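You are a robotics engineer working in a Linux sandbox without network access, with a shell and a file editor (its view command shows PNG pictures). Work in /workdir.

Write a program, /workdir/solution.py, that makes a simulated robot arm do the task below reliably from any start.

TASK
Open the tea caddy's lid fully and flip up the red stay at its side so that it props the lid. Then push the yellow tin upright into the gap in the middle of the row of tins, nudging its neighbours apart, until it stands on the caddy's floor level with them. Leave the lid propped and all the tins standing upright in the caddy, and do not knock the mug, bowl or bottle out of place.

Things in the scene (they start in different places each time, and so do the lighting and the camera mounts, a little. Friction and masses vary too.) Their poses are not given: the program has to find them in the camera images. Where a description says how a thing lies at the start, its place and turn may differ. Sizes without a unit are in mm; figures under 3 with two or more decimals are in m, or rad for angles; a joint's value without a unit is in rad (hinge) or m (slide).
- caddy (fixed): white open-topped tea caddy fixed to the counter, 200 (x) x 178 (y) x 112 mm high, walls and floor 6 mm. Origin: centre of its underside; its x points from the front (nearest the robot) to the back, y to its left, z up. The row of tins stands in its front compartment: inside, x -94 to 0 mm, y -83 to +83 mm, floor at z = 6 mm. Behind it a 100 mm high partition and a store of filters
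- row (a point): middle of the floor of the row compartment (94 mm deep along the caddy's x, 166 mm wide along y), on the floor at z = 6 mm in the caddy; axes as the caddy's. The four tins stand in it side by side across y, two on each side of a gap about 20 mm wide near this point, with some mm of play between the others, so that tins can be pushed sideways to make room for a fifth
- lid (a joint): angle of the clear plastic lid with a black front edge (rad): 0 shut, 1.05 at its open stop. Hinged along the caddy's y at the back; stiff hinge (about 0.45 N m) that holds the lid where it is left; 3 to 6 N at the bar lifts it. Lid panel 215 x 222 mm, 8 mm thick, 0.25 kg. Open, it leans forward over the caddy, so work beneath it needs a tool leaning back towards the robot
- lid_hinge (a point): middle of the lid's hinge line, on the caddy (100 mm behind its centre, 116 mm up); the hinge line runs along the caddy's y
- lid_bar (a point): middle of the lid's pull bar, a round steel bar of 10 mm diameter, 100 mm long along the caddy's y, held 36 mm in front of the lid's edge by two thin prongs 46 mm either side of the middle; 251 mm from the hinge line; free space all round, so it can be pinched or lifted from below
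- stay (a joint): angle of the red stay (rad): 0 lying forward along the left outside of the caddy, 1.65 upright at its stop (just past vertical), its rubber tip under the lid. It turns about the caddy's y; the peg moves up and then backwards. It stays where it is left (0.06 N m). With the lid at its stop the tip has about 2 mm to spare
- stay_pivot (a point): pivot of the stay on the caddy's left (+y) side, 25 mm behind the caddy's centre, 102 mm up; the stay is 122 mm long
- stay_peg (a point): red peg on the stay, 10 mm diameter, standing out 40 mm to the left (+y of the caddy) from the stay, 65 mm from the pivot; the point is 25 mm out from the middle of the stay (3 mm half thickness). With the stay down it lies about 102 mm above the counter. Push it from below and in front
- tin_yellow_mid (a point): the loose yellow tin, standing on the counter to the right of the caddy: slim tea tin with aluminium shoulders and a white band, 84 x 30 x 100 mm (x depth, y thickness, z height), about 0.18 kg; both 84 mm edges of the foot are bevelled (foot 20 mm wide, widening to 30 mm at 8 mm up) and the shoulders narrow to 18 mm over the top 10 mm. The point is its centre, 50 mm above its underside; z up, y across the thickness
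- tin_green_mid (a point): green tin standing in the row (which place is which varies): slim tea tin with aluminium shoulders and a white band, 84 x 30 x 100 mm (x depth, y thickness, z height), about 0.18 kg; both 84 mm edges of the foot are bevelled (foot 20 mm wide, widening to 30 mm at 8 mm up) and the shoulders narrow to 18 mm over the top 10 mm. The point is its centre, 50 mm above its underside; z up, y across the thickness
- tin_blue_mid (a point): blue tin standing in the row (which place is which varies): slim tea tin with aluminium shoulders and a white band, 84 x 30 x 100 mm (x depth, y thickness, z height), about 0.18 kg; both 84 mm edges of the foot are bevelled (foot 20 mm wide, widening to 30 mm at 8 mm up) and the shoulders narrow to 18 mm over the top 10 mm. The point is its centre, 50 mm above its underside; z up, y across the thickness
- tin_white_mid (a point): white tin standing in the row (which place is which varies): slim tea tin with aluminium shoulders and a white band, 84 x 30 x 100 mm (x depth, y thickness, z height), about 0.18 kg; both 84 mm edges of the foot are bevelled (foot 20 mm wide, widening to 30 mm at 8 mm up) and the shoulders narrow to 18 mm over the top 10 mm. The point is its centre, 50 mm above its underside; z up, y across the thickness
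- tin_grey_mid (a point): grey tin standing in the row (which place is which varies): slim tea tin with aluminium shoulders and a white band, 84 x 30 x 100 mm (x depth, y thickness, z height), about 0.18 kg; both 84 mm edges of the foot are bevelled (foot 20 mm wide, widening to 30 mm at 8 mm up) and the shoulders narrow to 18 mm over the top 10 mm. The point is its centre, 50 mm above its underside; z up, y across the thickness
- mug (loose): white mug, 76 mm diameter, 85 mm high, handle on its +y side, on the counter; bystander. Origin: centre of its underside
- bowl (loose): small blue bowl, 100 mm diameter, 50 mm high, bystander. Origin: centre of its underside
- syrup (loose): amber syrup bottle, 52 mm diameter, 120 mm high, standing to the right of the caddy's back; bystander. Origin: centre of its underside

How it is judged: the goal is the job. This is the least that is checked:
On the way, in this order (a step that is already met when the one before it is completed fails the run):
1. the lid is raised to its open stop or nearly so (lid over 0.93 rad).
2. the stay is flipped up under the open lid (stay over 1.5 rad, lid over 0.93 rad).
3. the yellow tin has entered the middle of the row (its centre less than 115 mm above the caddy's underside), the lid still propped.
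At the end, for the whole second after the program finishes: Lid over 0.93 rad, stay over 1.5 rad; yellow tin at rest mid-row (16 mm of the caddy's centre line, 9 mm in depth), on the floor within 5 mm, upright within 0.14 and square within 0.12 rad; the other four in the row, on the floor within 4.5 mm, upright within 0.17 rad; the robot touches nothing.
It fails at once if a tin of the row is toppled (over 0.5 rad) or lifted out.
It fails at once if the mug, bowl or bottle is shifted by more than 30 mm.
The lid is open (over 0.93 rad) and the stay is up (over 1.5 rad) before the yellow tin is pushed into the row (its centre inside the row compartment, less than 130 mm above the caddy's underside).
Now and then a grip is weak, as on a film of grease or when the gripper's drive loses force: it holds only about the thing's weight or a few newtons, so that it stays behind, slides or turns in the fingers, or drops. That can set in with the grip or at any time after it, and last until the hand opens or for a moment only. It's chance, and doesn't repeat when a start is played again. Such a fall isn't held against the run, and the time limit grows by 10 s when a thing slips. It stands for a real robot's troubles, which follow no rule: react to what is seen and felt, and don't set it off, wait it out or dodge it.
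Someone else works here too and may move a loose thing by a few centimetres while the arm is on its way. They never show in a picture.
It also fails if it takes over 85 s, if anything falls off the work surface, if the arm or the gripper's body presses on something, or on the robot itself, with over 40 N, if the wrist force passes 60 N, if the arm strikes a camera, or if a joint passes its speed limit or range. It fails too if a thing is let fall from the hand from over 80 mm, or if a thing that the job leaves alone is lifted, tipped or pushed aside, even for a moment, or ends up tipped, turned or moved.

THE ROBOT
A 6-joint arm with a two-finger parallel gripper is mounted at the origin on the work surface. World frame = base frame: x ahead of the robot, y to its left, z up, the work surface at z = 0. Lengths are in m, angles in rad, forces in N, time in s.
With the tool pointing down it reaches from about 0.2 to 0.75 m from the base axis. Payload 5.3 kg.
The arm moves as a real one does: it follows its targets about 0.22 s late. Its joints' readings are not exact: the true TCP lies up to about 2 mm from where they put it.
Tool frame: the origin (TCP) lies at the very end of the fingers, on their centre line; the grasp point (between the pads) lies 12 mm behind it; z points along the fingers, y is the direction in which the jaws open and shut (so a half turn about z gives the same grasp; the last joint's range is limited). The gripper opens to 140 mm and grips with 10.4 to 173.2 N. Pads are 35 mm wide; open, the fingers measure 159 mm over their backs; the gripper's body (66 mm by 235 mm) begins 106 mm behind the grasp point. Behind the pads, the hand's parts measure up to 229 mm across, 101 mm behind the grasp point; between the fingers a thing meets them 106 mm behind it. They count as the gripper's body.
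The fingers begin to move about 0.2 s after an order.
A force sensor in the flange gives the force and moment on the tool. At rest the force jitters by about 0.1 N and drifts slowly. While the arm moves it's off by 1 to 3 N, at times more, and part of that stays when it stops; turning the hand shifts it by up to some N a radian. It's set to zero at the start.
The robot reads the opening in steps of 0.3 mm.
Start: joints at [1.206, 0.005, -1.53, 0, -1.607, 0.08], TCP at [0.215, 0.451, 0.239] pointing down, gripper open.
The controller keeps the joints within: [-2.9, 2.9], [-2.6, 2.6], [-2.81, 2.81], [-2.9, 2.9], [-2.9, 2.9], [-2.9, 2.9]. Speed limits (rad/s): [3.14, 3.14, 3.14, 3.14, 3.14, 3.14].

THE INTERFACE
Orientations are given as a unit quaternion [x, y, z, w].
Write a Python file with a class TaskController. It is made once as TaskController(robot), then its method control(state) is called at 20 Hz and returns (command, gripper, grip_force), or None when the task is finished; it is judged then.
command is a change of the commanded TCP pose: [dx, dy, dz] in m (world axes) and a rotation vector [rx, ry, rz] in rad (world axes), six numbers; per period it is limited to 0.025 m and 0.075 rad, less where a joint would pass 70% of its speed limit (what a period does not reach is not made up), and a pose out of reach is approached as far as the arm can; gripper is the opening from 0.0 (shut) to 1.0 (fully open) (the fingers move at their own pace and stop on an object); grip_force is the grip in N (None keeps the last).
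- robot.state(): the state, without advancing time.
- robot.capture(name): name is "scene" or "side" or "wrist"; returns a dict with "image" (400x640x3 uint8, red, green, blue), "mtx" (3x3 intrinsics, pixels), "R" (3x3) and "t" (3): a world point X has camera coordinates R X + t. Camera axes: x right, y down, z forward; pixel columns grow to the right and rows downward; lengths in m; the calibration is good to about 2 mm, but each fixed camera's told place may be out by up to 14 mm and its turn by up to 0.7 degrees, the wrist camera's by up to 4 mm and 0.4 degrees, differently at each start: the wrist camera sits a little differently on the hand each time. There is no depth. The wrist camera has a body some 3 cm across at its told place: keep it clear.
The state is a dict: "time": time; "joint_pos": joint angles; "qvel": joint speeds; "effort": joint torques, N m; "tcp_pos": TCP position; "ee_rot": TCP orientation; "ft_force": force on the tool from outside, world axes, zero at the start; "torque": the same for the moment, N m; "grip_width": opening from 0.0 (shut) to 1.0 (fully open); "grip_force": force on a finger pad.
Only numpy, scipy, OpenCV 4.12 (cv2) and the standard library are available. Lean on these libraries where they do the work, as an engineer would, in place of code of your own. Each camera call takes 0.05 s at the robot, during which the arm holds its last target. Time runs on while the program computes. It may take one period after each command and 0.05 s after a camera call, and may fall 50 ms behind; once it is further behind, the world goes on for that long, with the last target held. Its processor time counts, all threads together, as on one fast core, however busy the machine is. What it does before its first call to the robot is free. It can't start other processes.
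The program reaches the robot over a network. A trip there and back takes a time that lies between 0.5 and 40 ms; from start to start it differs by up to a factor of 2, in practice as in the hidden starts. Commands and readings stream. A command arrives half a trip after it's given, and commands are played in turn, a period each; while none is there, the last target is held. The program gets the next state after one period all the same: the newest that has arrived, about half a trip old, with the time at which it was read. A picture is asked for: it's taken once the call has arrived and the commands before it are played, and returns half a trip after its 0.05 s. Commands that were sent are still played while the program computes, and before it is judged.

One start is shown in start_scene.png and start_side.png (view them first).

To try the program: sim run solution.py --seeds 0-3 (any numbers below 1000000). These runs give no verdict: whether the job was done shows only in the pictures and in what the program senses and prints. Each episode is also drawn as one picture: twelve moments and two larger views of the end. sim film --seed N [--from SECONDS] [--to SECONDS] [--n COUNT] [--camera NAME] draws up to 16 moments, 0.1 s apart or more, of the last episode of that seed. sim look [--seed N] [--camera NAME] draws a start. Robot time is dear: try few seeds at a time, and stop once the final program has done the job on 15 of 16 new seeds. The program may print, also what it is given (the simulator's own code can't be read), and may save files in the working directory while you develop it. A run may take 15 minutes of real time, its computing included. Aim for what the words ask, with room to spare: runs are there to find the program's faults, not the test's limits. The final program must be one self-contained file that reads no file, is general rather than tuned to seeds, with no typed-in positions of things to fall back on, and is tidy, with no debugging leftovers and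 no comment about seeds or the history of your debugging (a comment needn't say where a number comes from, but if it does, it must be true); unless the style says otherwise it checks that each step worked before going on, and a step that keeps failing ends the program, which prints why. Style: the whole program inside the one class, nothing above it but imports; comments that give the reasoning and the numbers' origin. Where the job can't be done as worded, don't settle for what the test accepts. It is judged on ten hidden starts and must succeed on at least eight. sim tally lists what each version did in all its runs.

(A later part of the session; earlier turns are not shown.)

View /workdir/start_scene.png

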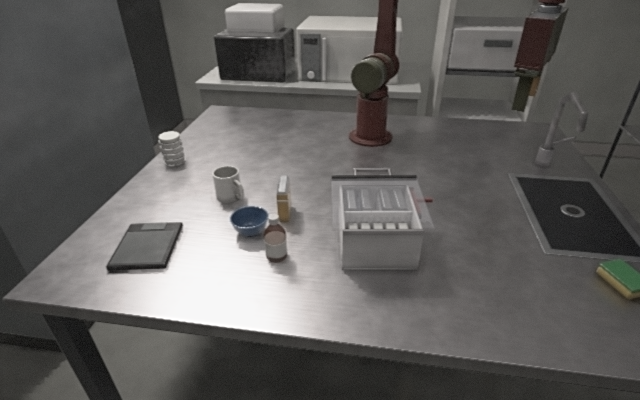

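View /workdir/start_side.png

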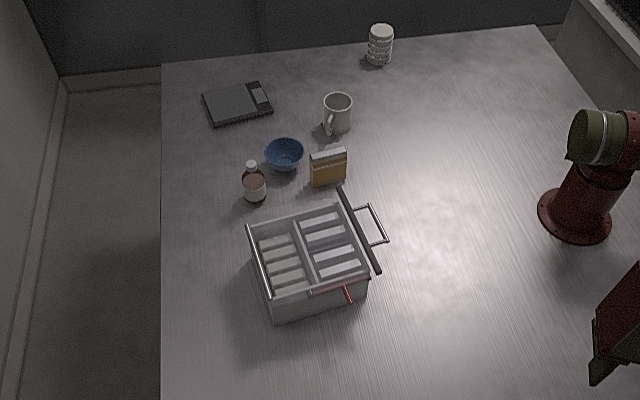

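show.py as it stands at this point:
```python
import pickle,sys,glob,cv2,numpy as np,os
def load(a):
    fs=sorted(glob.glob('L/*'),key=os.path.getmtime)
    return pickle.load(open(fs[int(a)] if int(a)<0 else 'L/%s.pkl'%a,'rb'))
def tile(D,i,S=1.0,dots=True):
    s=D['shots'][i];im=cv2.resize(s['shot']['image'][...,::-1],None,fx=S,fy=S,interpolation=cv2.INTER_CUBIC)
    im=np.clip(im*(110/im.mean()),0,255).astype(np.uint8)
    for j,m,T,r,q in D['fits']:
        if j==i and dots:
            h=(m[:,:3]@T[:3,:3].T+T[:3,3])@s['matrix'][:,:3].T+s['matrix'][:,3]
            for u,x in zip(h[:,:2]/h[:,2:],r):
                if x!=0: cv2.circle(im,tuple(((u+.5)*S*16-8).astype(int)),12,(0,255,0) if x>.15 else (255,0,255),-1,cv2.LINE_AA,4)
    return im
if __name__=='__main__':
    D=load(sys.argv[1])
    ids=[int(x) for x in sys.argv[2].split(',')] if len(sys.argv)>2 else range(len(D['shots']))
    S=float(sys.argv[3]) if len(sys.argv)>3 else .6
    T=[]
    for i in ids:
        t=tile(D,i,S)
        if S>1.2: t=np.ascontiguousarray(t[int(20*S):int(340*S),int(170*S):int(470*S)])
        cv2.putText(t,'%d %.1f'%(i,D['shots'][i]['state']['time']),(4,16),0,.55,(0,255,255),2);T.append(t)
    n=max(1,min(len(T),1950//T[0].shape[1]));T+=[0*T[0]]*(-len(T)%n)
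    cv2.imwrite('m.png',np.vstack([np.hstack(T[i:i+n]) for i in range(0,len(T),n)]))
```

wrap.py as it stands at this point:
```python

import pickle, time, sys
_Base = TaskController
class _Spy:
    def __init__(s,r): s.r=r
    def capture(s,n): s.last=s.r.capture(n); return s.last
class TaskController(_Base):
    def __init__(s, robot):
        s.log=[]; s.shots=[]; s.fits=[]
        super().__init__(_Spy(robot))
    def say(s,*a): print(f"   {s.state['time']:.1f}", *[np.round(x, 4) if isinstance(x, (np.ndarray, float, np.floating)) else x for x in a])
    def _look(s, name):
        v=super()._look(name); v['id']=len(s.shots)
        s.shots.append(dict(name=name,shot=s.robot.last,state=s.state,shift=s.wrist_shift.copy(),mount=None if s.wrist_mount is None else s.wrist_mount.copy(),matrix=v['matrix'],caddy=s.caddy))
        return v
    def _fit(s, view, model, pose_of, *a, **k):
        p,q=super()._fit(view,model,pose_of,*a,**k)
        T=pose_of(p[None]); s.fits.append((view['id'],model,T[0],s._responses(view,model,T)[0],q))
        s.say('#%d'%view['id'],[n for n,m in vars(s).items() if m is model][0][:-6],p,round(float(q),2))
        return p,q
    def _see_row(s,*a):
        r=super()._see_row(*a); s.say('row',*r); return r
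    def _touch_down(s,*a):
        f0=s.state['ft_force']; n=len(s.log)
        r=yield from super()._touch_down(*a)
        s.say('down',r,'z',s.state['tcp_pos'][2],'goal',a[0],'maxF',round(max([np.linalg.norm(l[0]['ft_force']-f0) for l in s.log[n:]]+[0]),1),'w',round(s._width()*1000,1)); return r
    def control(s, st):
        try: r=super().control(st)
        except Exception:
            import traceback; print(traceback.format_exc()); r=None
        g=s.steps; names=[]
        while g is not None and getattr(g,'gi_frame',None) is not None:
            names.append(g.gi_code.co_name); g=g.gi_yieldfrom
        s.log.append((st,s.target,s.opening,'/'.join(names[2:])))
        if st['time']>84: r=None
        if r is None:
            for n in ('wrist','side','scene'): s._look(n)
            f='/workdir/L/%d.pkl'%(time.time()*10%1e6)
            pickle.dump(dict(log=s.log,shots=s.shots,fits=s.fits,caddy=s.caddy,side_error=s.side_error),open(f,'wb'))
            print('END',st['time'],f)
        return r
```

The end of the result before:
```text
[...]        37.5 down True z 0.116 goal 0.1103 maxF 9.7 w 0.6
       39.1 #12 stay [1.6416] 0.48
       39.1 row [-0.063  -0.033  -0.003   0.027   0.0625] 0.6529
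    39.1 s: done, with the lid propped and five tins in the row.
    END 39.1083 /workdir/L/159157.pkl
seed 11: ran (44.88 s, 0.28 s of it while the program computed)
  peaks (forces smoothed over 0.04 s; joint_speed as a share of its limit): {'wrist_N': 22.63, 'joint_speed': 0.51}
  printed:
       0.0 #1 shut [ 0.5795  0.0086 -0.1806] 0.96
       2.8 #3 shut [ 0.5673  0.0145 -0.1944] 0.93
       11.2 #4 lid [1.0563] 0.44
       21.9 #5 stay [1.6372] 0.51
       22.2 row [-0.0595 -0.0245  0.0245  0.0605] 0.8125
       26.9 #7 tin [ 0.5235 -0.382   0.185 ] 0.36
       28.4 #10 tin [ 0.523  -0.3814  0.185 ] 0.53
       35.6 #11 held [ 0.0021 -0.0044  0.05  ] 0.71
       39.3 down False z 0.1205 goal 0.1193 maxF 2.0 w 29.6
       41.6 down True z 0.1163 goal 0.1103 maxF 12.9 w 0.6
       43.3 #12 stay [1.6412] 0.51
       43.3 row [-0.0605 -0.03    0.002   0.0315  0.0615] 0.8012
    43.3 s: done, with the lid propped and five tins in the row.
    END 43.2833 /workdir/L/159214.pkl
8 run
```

```bash
cd /workdir; sed -i 's/time.time()\*10%1e6/time.time()*1000%1e8/' wrap.py; cat > pk.py <<'E'
from show import *
for a in sys.argv[1:]:
    D=load(a);L=D['log'];F=np.array([l[0]['ft_force'] for l in L]);q=np.array([l[0]['joint_pos'] for l in L])
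    from scipy.ndimage import median_filter
    m=np.linalg.norm(F-median_filter(F,(81,1)),axis=1);print(a,'q3min %.2f q5max %.2f'%(q[:,2].min(),q[:,4].max()))
    for i in range(len(m)):
        if m[i]>6.5 and m[i]==m[max(0,i-15):i+15].max(): print('   %.1f %.0f'%(L[i][0]['time'],m[i]),L[i][3])
E
python3 pk.py 159214 158571 159143; python3 -c "
from show import *
T=[]
for a in '158520 158540 158571 159175 159143 159157 159214 156106'.split():
    D=load(a);n=len(D['shots']);T.append(np.vstack([tile(D,n-3,1.5,False)[20:420,240:720],tile(D,n-2,1.2,False)[100:440,160:640]]))
cv2.imwrite('m.png',np.vstack([np.hstack(T[:4]),np.hstack(T[4:])]))
"
```

View /workdir/m.png

```bash
cd /workdir; sim film --seed 11 --from 3.5 --to 7 --n 6 --camera side
```

```text
159214 q3min -2.66 q5max -0.67
   10.4 21 _open_lid/_swing/_go/_play
   19.0 8 _raise_stay/_swing/_go/_play
   41.8 19 _press_home/_go/_play
Traceback (most recent call last):
  File "/workdir/pk.py", line 3, in <module>
    D=load(a);L=D['log'];F=np.array([l[0]['ft_force'] for l in L]);q=np.array([l[0]['joint_pos'] for l in L])
  File "/workdir/show.py", line 4, in load
    return pickle.load(open(fs[int(a)] if int(a)<0 else 'L/%s.pkl'%a,'rb'))
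           ~~~~~~~~~~~^^^^^^^^^^^^^^^^^^^^^^^^^^^^^^^^^^^^^^^^^^^^^^^^^^^^^
_pickle.UnpicklingError: beginning of a new frame before end of current frame
Traceback (most recent call last):
  File "<string>", line 5, in <module>
    D=load(a);n=len(D['shots']);T.append(np.vstack([tile(D,n-3,1.5,False)[20:420,240:720],tile(D,n-2,1.2,False)[100:440,160:640]]))
  File "/workdir/show.py", line 4, in load
    return pickle.load(open(fs[int(a)] if int(a)<0 else 'L/%s.pkl'%a,'rb'))
           ~~~~~~~~~~~^^^^^^^^^^^^^^^^^^^^^^^^^^^^^^^^^^^^^^^^^^^^^^^^^^^^^
_pickle.UnpicklingError: beginning of a new frame before end of current frame
```

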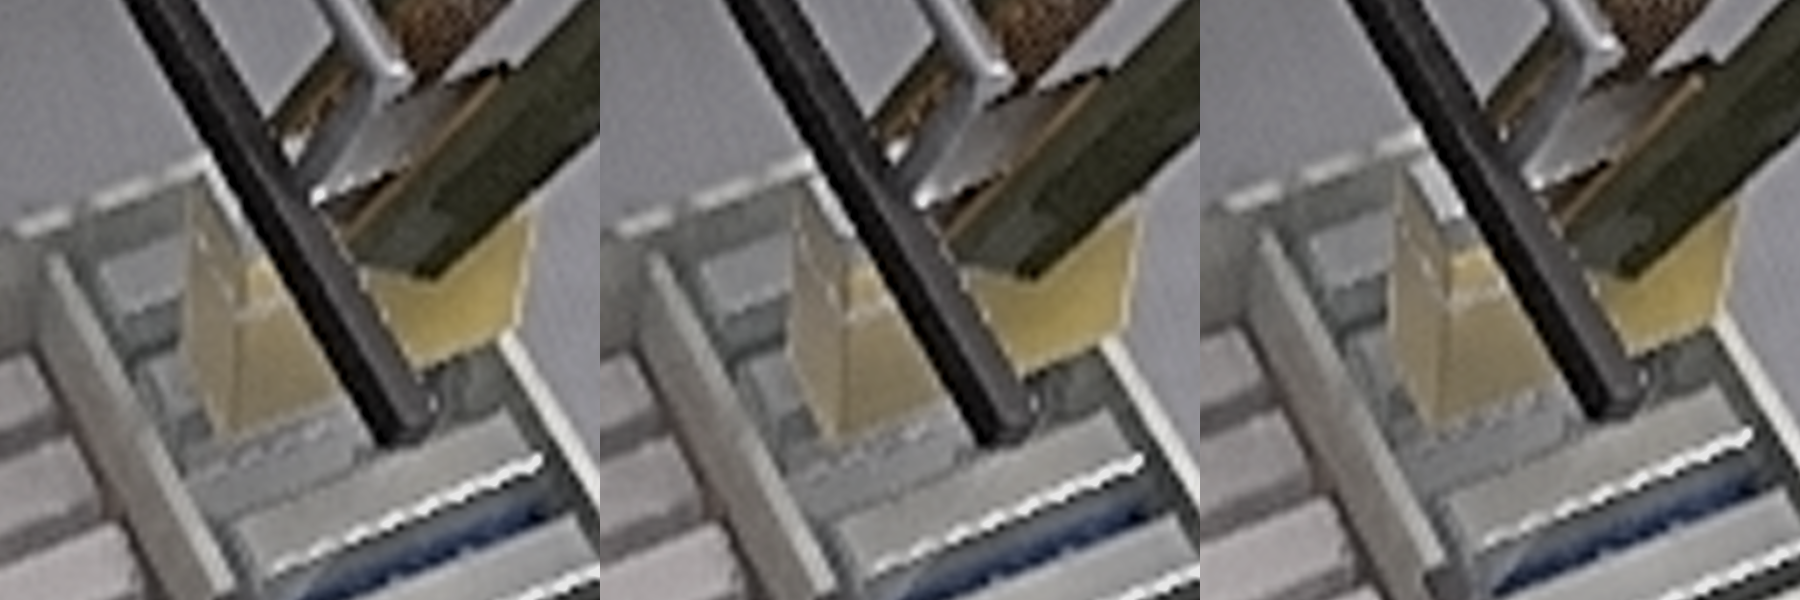

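```text
picture: /workdir/pics/part_1_11.png
```

```bash
cd /workdir; rm L/158571.pkl; python3 -c "
from show import *
T=[]
for a in '158520 158540 156080 159175 159143 159157 159214 156106'.split():
    D=load(a);n=len(D['shots']);T.append(np.vstack([tile(D,n-3,1.5,False)[20:420,240:720],tile(D,n-2,1.2,False)[100:440,160:640]]))
cv2.imwrite('m.png',np.vstack([np.hstack(T[:4]),np.hstack(T[4:])]))
"
```

View /workdir/m.png

View /workdir/pics/part_1_11.png

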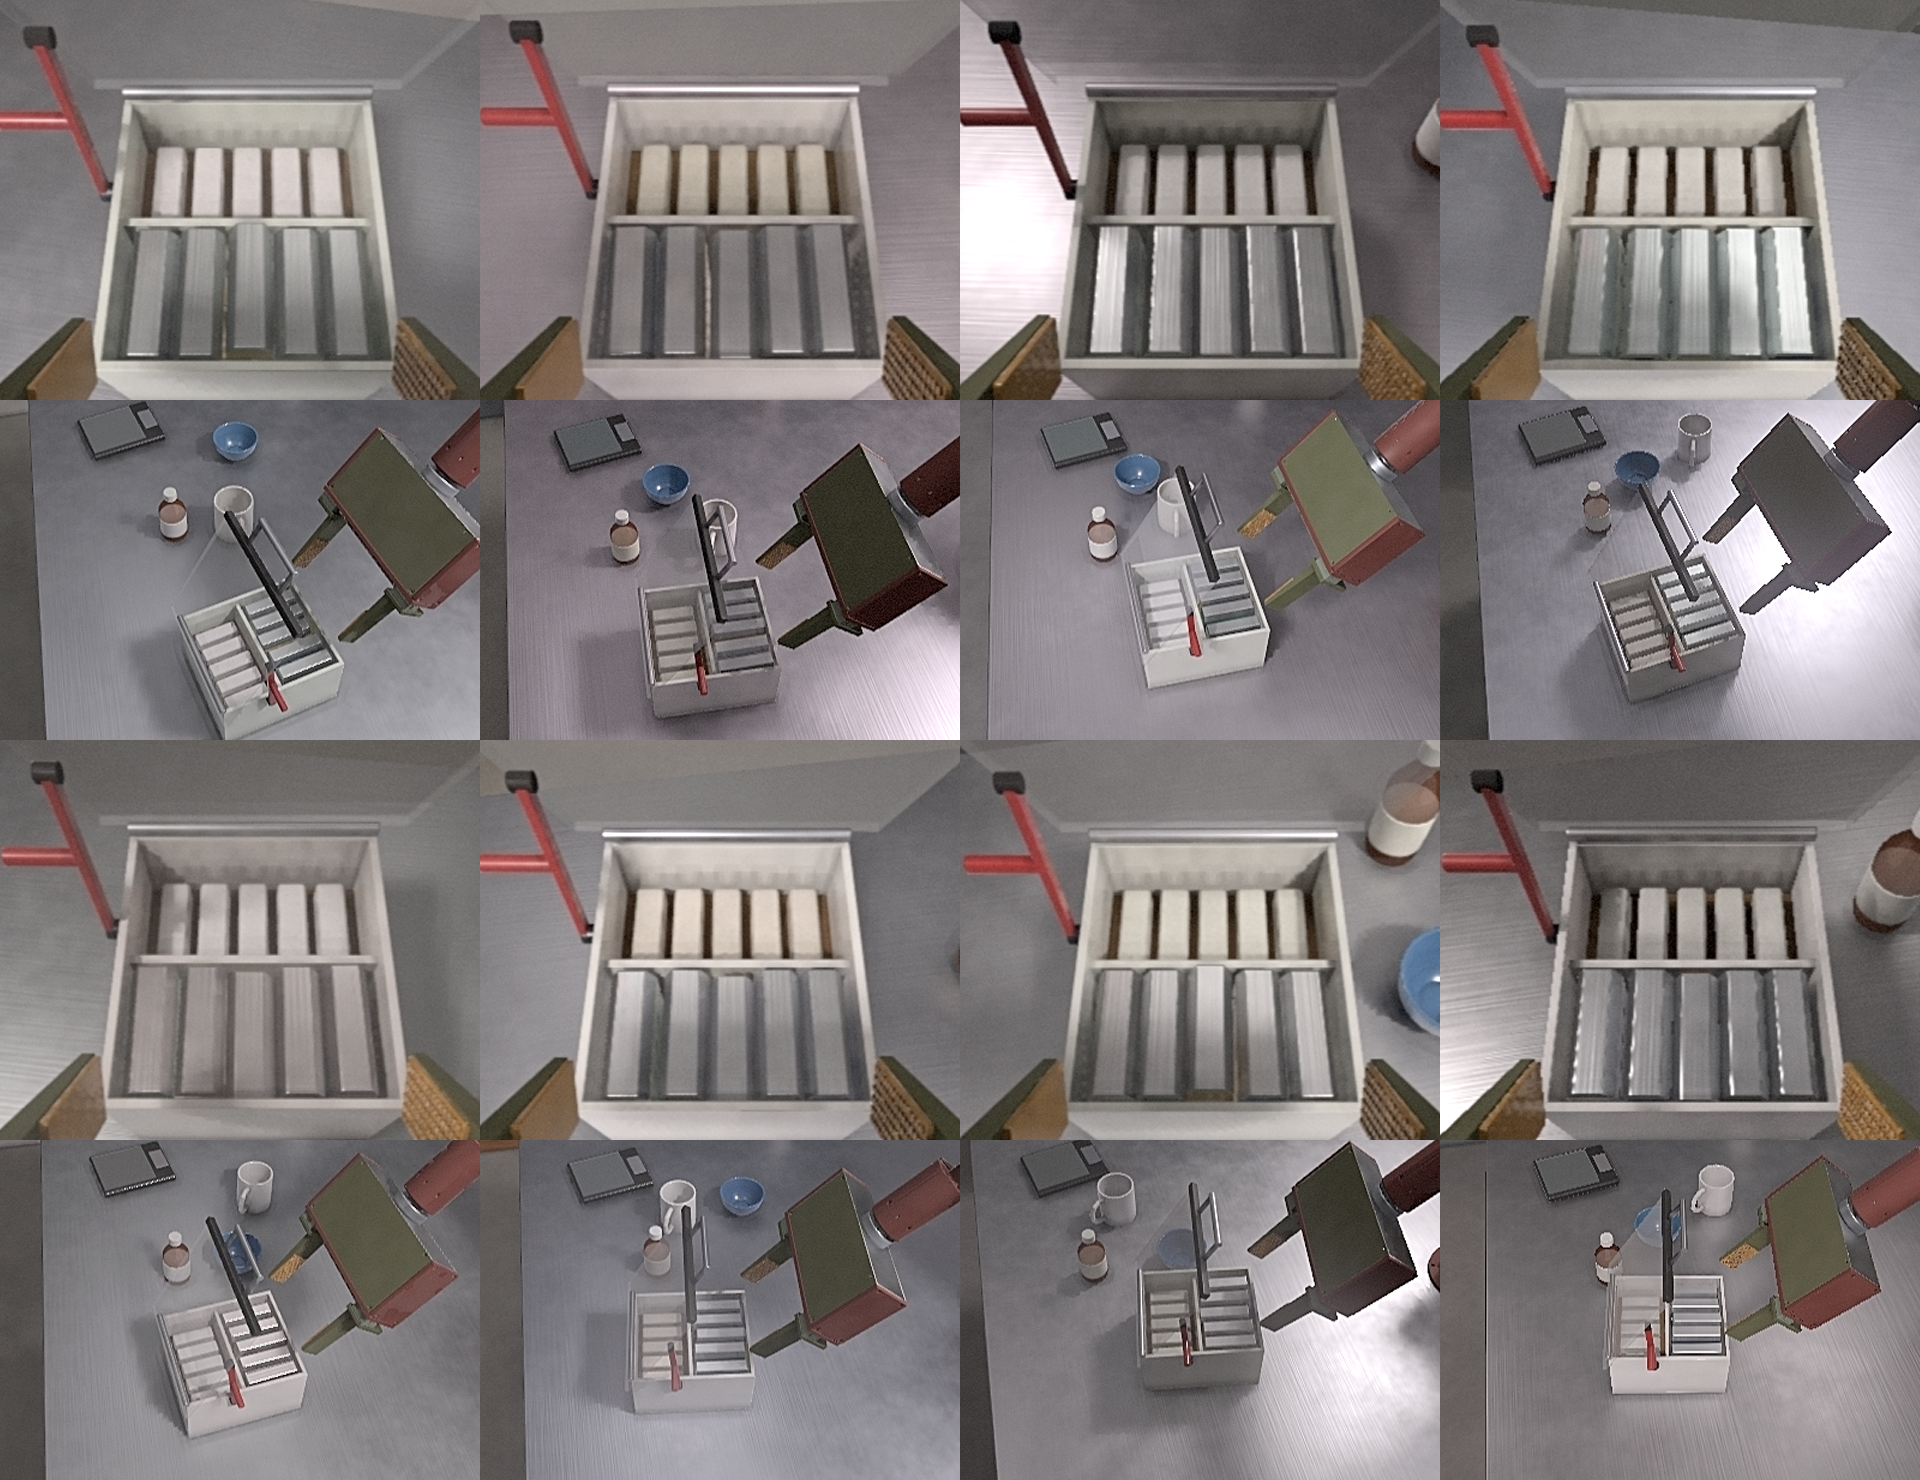

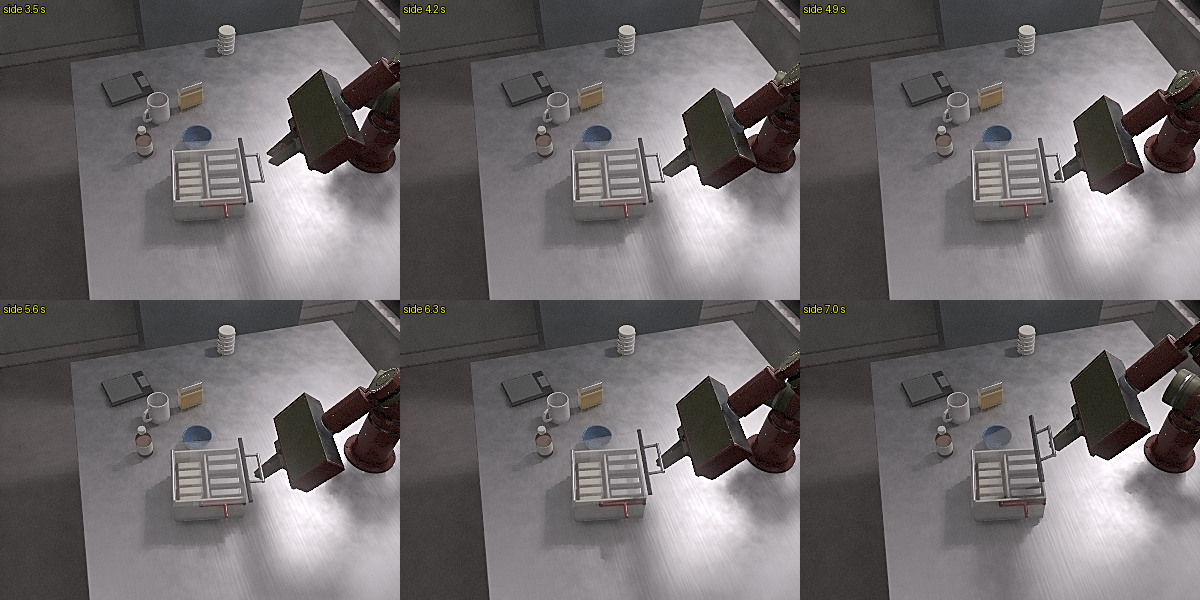

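```bash
cd /workdir; cat > inj.py <<'E'
_B2=TaskController
class TaskController(_B2):
    t0=None; done=0
    def control(s,st):
        r=super().control(st)
        if r is None: return r
        if s.holding and s.t0 is None: s.t0=st['time']
        if s.t0 is not None and s.done<DUR and st['time']>=s.t0+WHEN:
            if not s.done: s.say('INJECT',np.linalg.solve(s.caddy,np.r_[st['tcp_pos'],1])[:3])
            s.done+=1
            return r[0],.036/.14,r[2]
        return r
E
go(){ (echo "WHEN=$2;DUR=$3"; cat solution.py wrap.py inj.py) > dev_$1.py; sim run dev_$1.py --seeds $1 2>&1 | grep -v "finger\|open\|drawn\|shut\| lid \|stay \[" ; }
go 5 0.1 5; go 8 0.7 5; go 6 1.6 5; go 9 2.1 5; go 10 2.9 5
```

```text
seed 5: ran (47.61 s, 0.49 s of it while the program computed)
  peaks (forces smoothed over 0.04 s; joint_speed as a share of its limit): {'wrist_N': 13.07, 'joint_speed': 0.6}
  printed:
       21.5 row [-0.062  -0.023   0.0265  0.0615] 0.7734
       24.3 #7 tin [ 0.6173 -0.2776  0.265 ] 0.5
       25.9 #10 tin [ 0.6169 -0.2778  0.2725] 0.66
       28.3 INJECT [-3.000e-04 -3.325e-01  7.560e-02]
    29.4 s: the yellow tin did not get into the gap.
       30.7 #11 tin [ 0.617  -0.2788  0.255 ] 0.53
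       32.3 #14 tin [ 0.6163 -0.279   0.2588] 0.68
       38.3 #15 held [ 0.0048 -0.0046  0.0275] 1.17
       42.1 down False z 0.1205 goal 0.1193 maxF 2.0 w 29.6
       44.4 down True z 0.116 goal 0.1103 maxF 12.6 w 0.6
       46.0 row [-0.062  -0.032  -0.002   0.0285  0.0605] 0.7215
    END 46.025 /workdir/L/16061026.pkl
1 run
seed 8: ran (67.09 s, 1.19 s of it while the program computed)
  peaks (forces smoothed over 0.04 s; joint_speed as a share of its limit): {'wrist_N': 14.21, 'joint_speed': 0.68}; upsets: ['tin_yellow was moved 16 mm at 24.7 s']
  printed:
       23.4 row [-0.0615 -0.0245  0.024   0.0615] 0.7058
       25.9 #7 tin [ 0.5189 -0.213  -0.245 ] 0.61
       27.9 #10 tin [ 0.5189 -0.2119 -0.2488] 0.62
       31.0 INJECT [-0.1272 -0.2635  0.1396]
    32.3 s: the yellow tin did not get into the gap.
       34.0 #11 tin [ 0.4904 -0.2921 -0.305 ] 0.27
       35.6 #14 tin [ 0.532  -0.335  -0.6575] 0.27
       38.3 #15 tin [ 0.5432 -0.3346 -0.6087] 0.38
       39.3 #16 tin [ 0.5464 -0.3359 -0.6012] 0.38
    43.1 s: the yellow tin did not get into the gap.
       46.0 #17 tin [ 0.4911 -0.2855 -0.32  ] 0.46
       48.1 #20 tin [ 0.532  -0.3333 -0.62  ] 0.39
       49.6 #21 tin [ 0.542  -0.3352 -0.6313] 0.39
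       50.5 #22 tin [ 0.5459 -0.3356 -0.6125] 0.4
    54.3 s: the yellow tin did not get into the gap.
       57.3 #23 tin [ 0.4921 -0.2861 -0.325 ] 0.46
       59.4 #26 tin [ 0.5333 -0.333  -0.6137] 0.39
       60.9 #27 tin [ 0.5429 -0.3354 -0.64  ] 0.39
       61.9 #28 tin [ 0.5444 -0.3345 -0.6025] 0.39
    65.6 s: the yellow tin did not get into the gap.
    Stopped at 65.6 s: the yellow tin did not get into the gap after 4 tries.
    END 65.5583 /workdir/L/16160404.pkl
1 run
seed 6: ran (39.95 s, 0.69 s of it while the program computed)
  peaks (forces smoothed over 0.04 s; joint_speed as a share of its limit): {'wrist_N': 13.07, 'joint_speed': 0.45}
  printed:
       22.0 row [-0.0605 -0.0265  0.027   0.06  ] 0.7136
       26.5 #7 tin [ 0.4518 -0.4334  0.02  ] 0.41
       28.1 #10 tin [ 0.4533 -0.4332  0.0162] 0.46
       32.0 INJECT [-0.1157 -0.4517  0.2115]
    33.4 s: the yellow tin did not get into the gap.
       35.1 #11 tin [ 0.4448 -0.2677  0.19  ] 0.25
    35.1 s: the yellow tin did not get into the gap.
       36.9 #14 tin [ 0.3798 -0.27   -0.02  ] 0.23
    36.9 s: the yellow tin did not get into the gap.
       38.1 #17 tin [ 0.3791 -0.2705 -0.01  ] 0.22
    38.1 s: the yellow tin did not get into the gap.
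    Stopped at 38.1 s: the yellow tin did not get into the gap after 4 tries.
    END 38.0583 /workdir/L/16218528.pkl
1 run
seed 9: ran (46.13 s, 0.17 s of it while the program computed)
  peaks (forces smoothed over 0.04 s; joint_speed as a share of its limit): {'wrist_N': 11.47, 'joint_speed': 0.43}; upsets: ['tin_yellow was moved 22 mm at 24.5 s']
  printed:
       22.6 row [-0.06   -0.025   0.0265  0.062 ] 0.5817
       25.6 #7 tin [ 0.5794 -0.3698  0.32  ] 0.66
       27.1 #10 tin [ 0.579  -0.3702  0.3163] 0.67
       31.6 INJECT [-0.0601 -0.1844  0.2116]
       39.0 down False z 0.1112 goal 0.1103 maxF 1.4 w 0.6
    39.4 s: the yellow tin is not level with the row.
       41.6 down False z 0.1111 goal 0.1103 maxF 2.1 w 0.6
    42.0 s: the yellow tin is not level with the row.
       44.2 down False z 0.1111 goal 0.1103 maxF 1.5 w 0.6
    44.6 s: the yellow tin is not level with the row.
    Stopped at 44.6 s: the yellow tin is not level with the row after 3 tries.
    END 44.6083 /workdir/L/16287992.pkl
1 run
seed 10: ran (40.94 s, 0.25 s of it while the program computed)
  peaks (forces smoothed over 0.04 s; joint_speed as a share of its limit): {'wrist_N': 14.93, 'joint_speed': 0.53}
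  printed:
       21.7 row [-0.0625 -0.0235  0.026   0.0625] 0.7705
       24.6 #7 tin [ 0.4891 -0.234  -0.105 ] 0.51
       26.2 #10 tin [ 0.4895 -0.2334 -0.1012] 0.57
       31.4 #11 held [ 0.0039 -0.0019 -0.0025] 0.77
       31.6 INJECT [-0.0411  0.0011  0.2103]
       32.2 down True z 0.2006 goal 0.1193 maxF 3.3 w 10.9
       37.7 down True z 0.1163 goal 0.1103 maxF 10.2 w 0.6
       39.3 row [-0.0635 -0.0325 -0.003   0.029   0.0625] 0.662
    END 39.3417 /workdir/L/16351424.pkl
1 run
```

```bash
cd /workdir; python3 -c "
from show import *
T=[]
for a,i in (('16160404',11),('16218528',14),('16287992',-3)):
    D=load(a);n=len(D['shots']);T.append(np.hstack([tile(D,i,1,False),tile(D,n-2,1,False),tile(D,n-1,2,False)[200:600,300:940]]))
cv2.imwrite('m.png',np.vstack(T))
"
```

View /workdir/m.png

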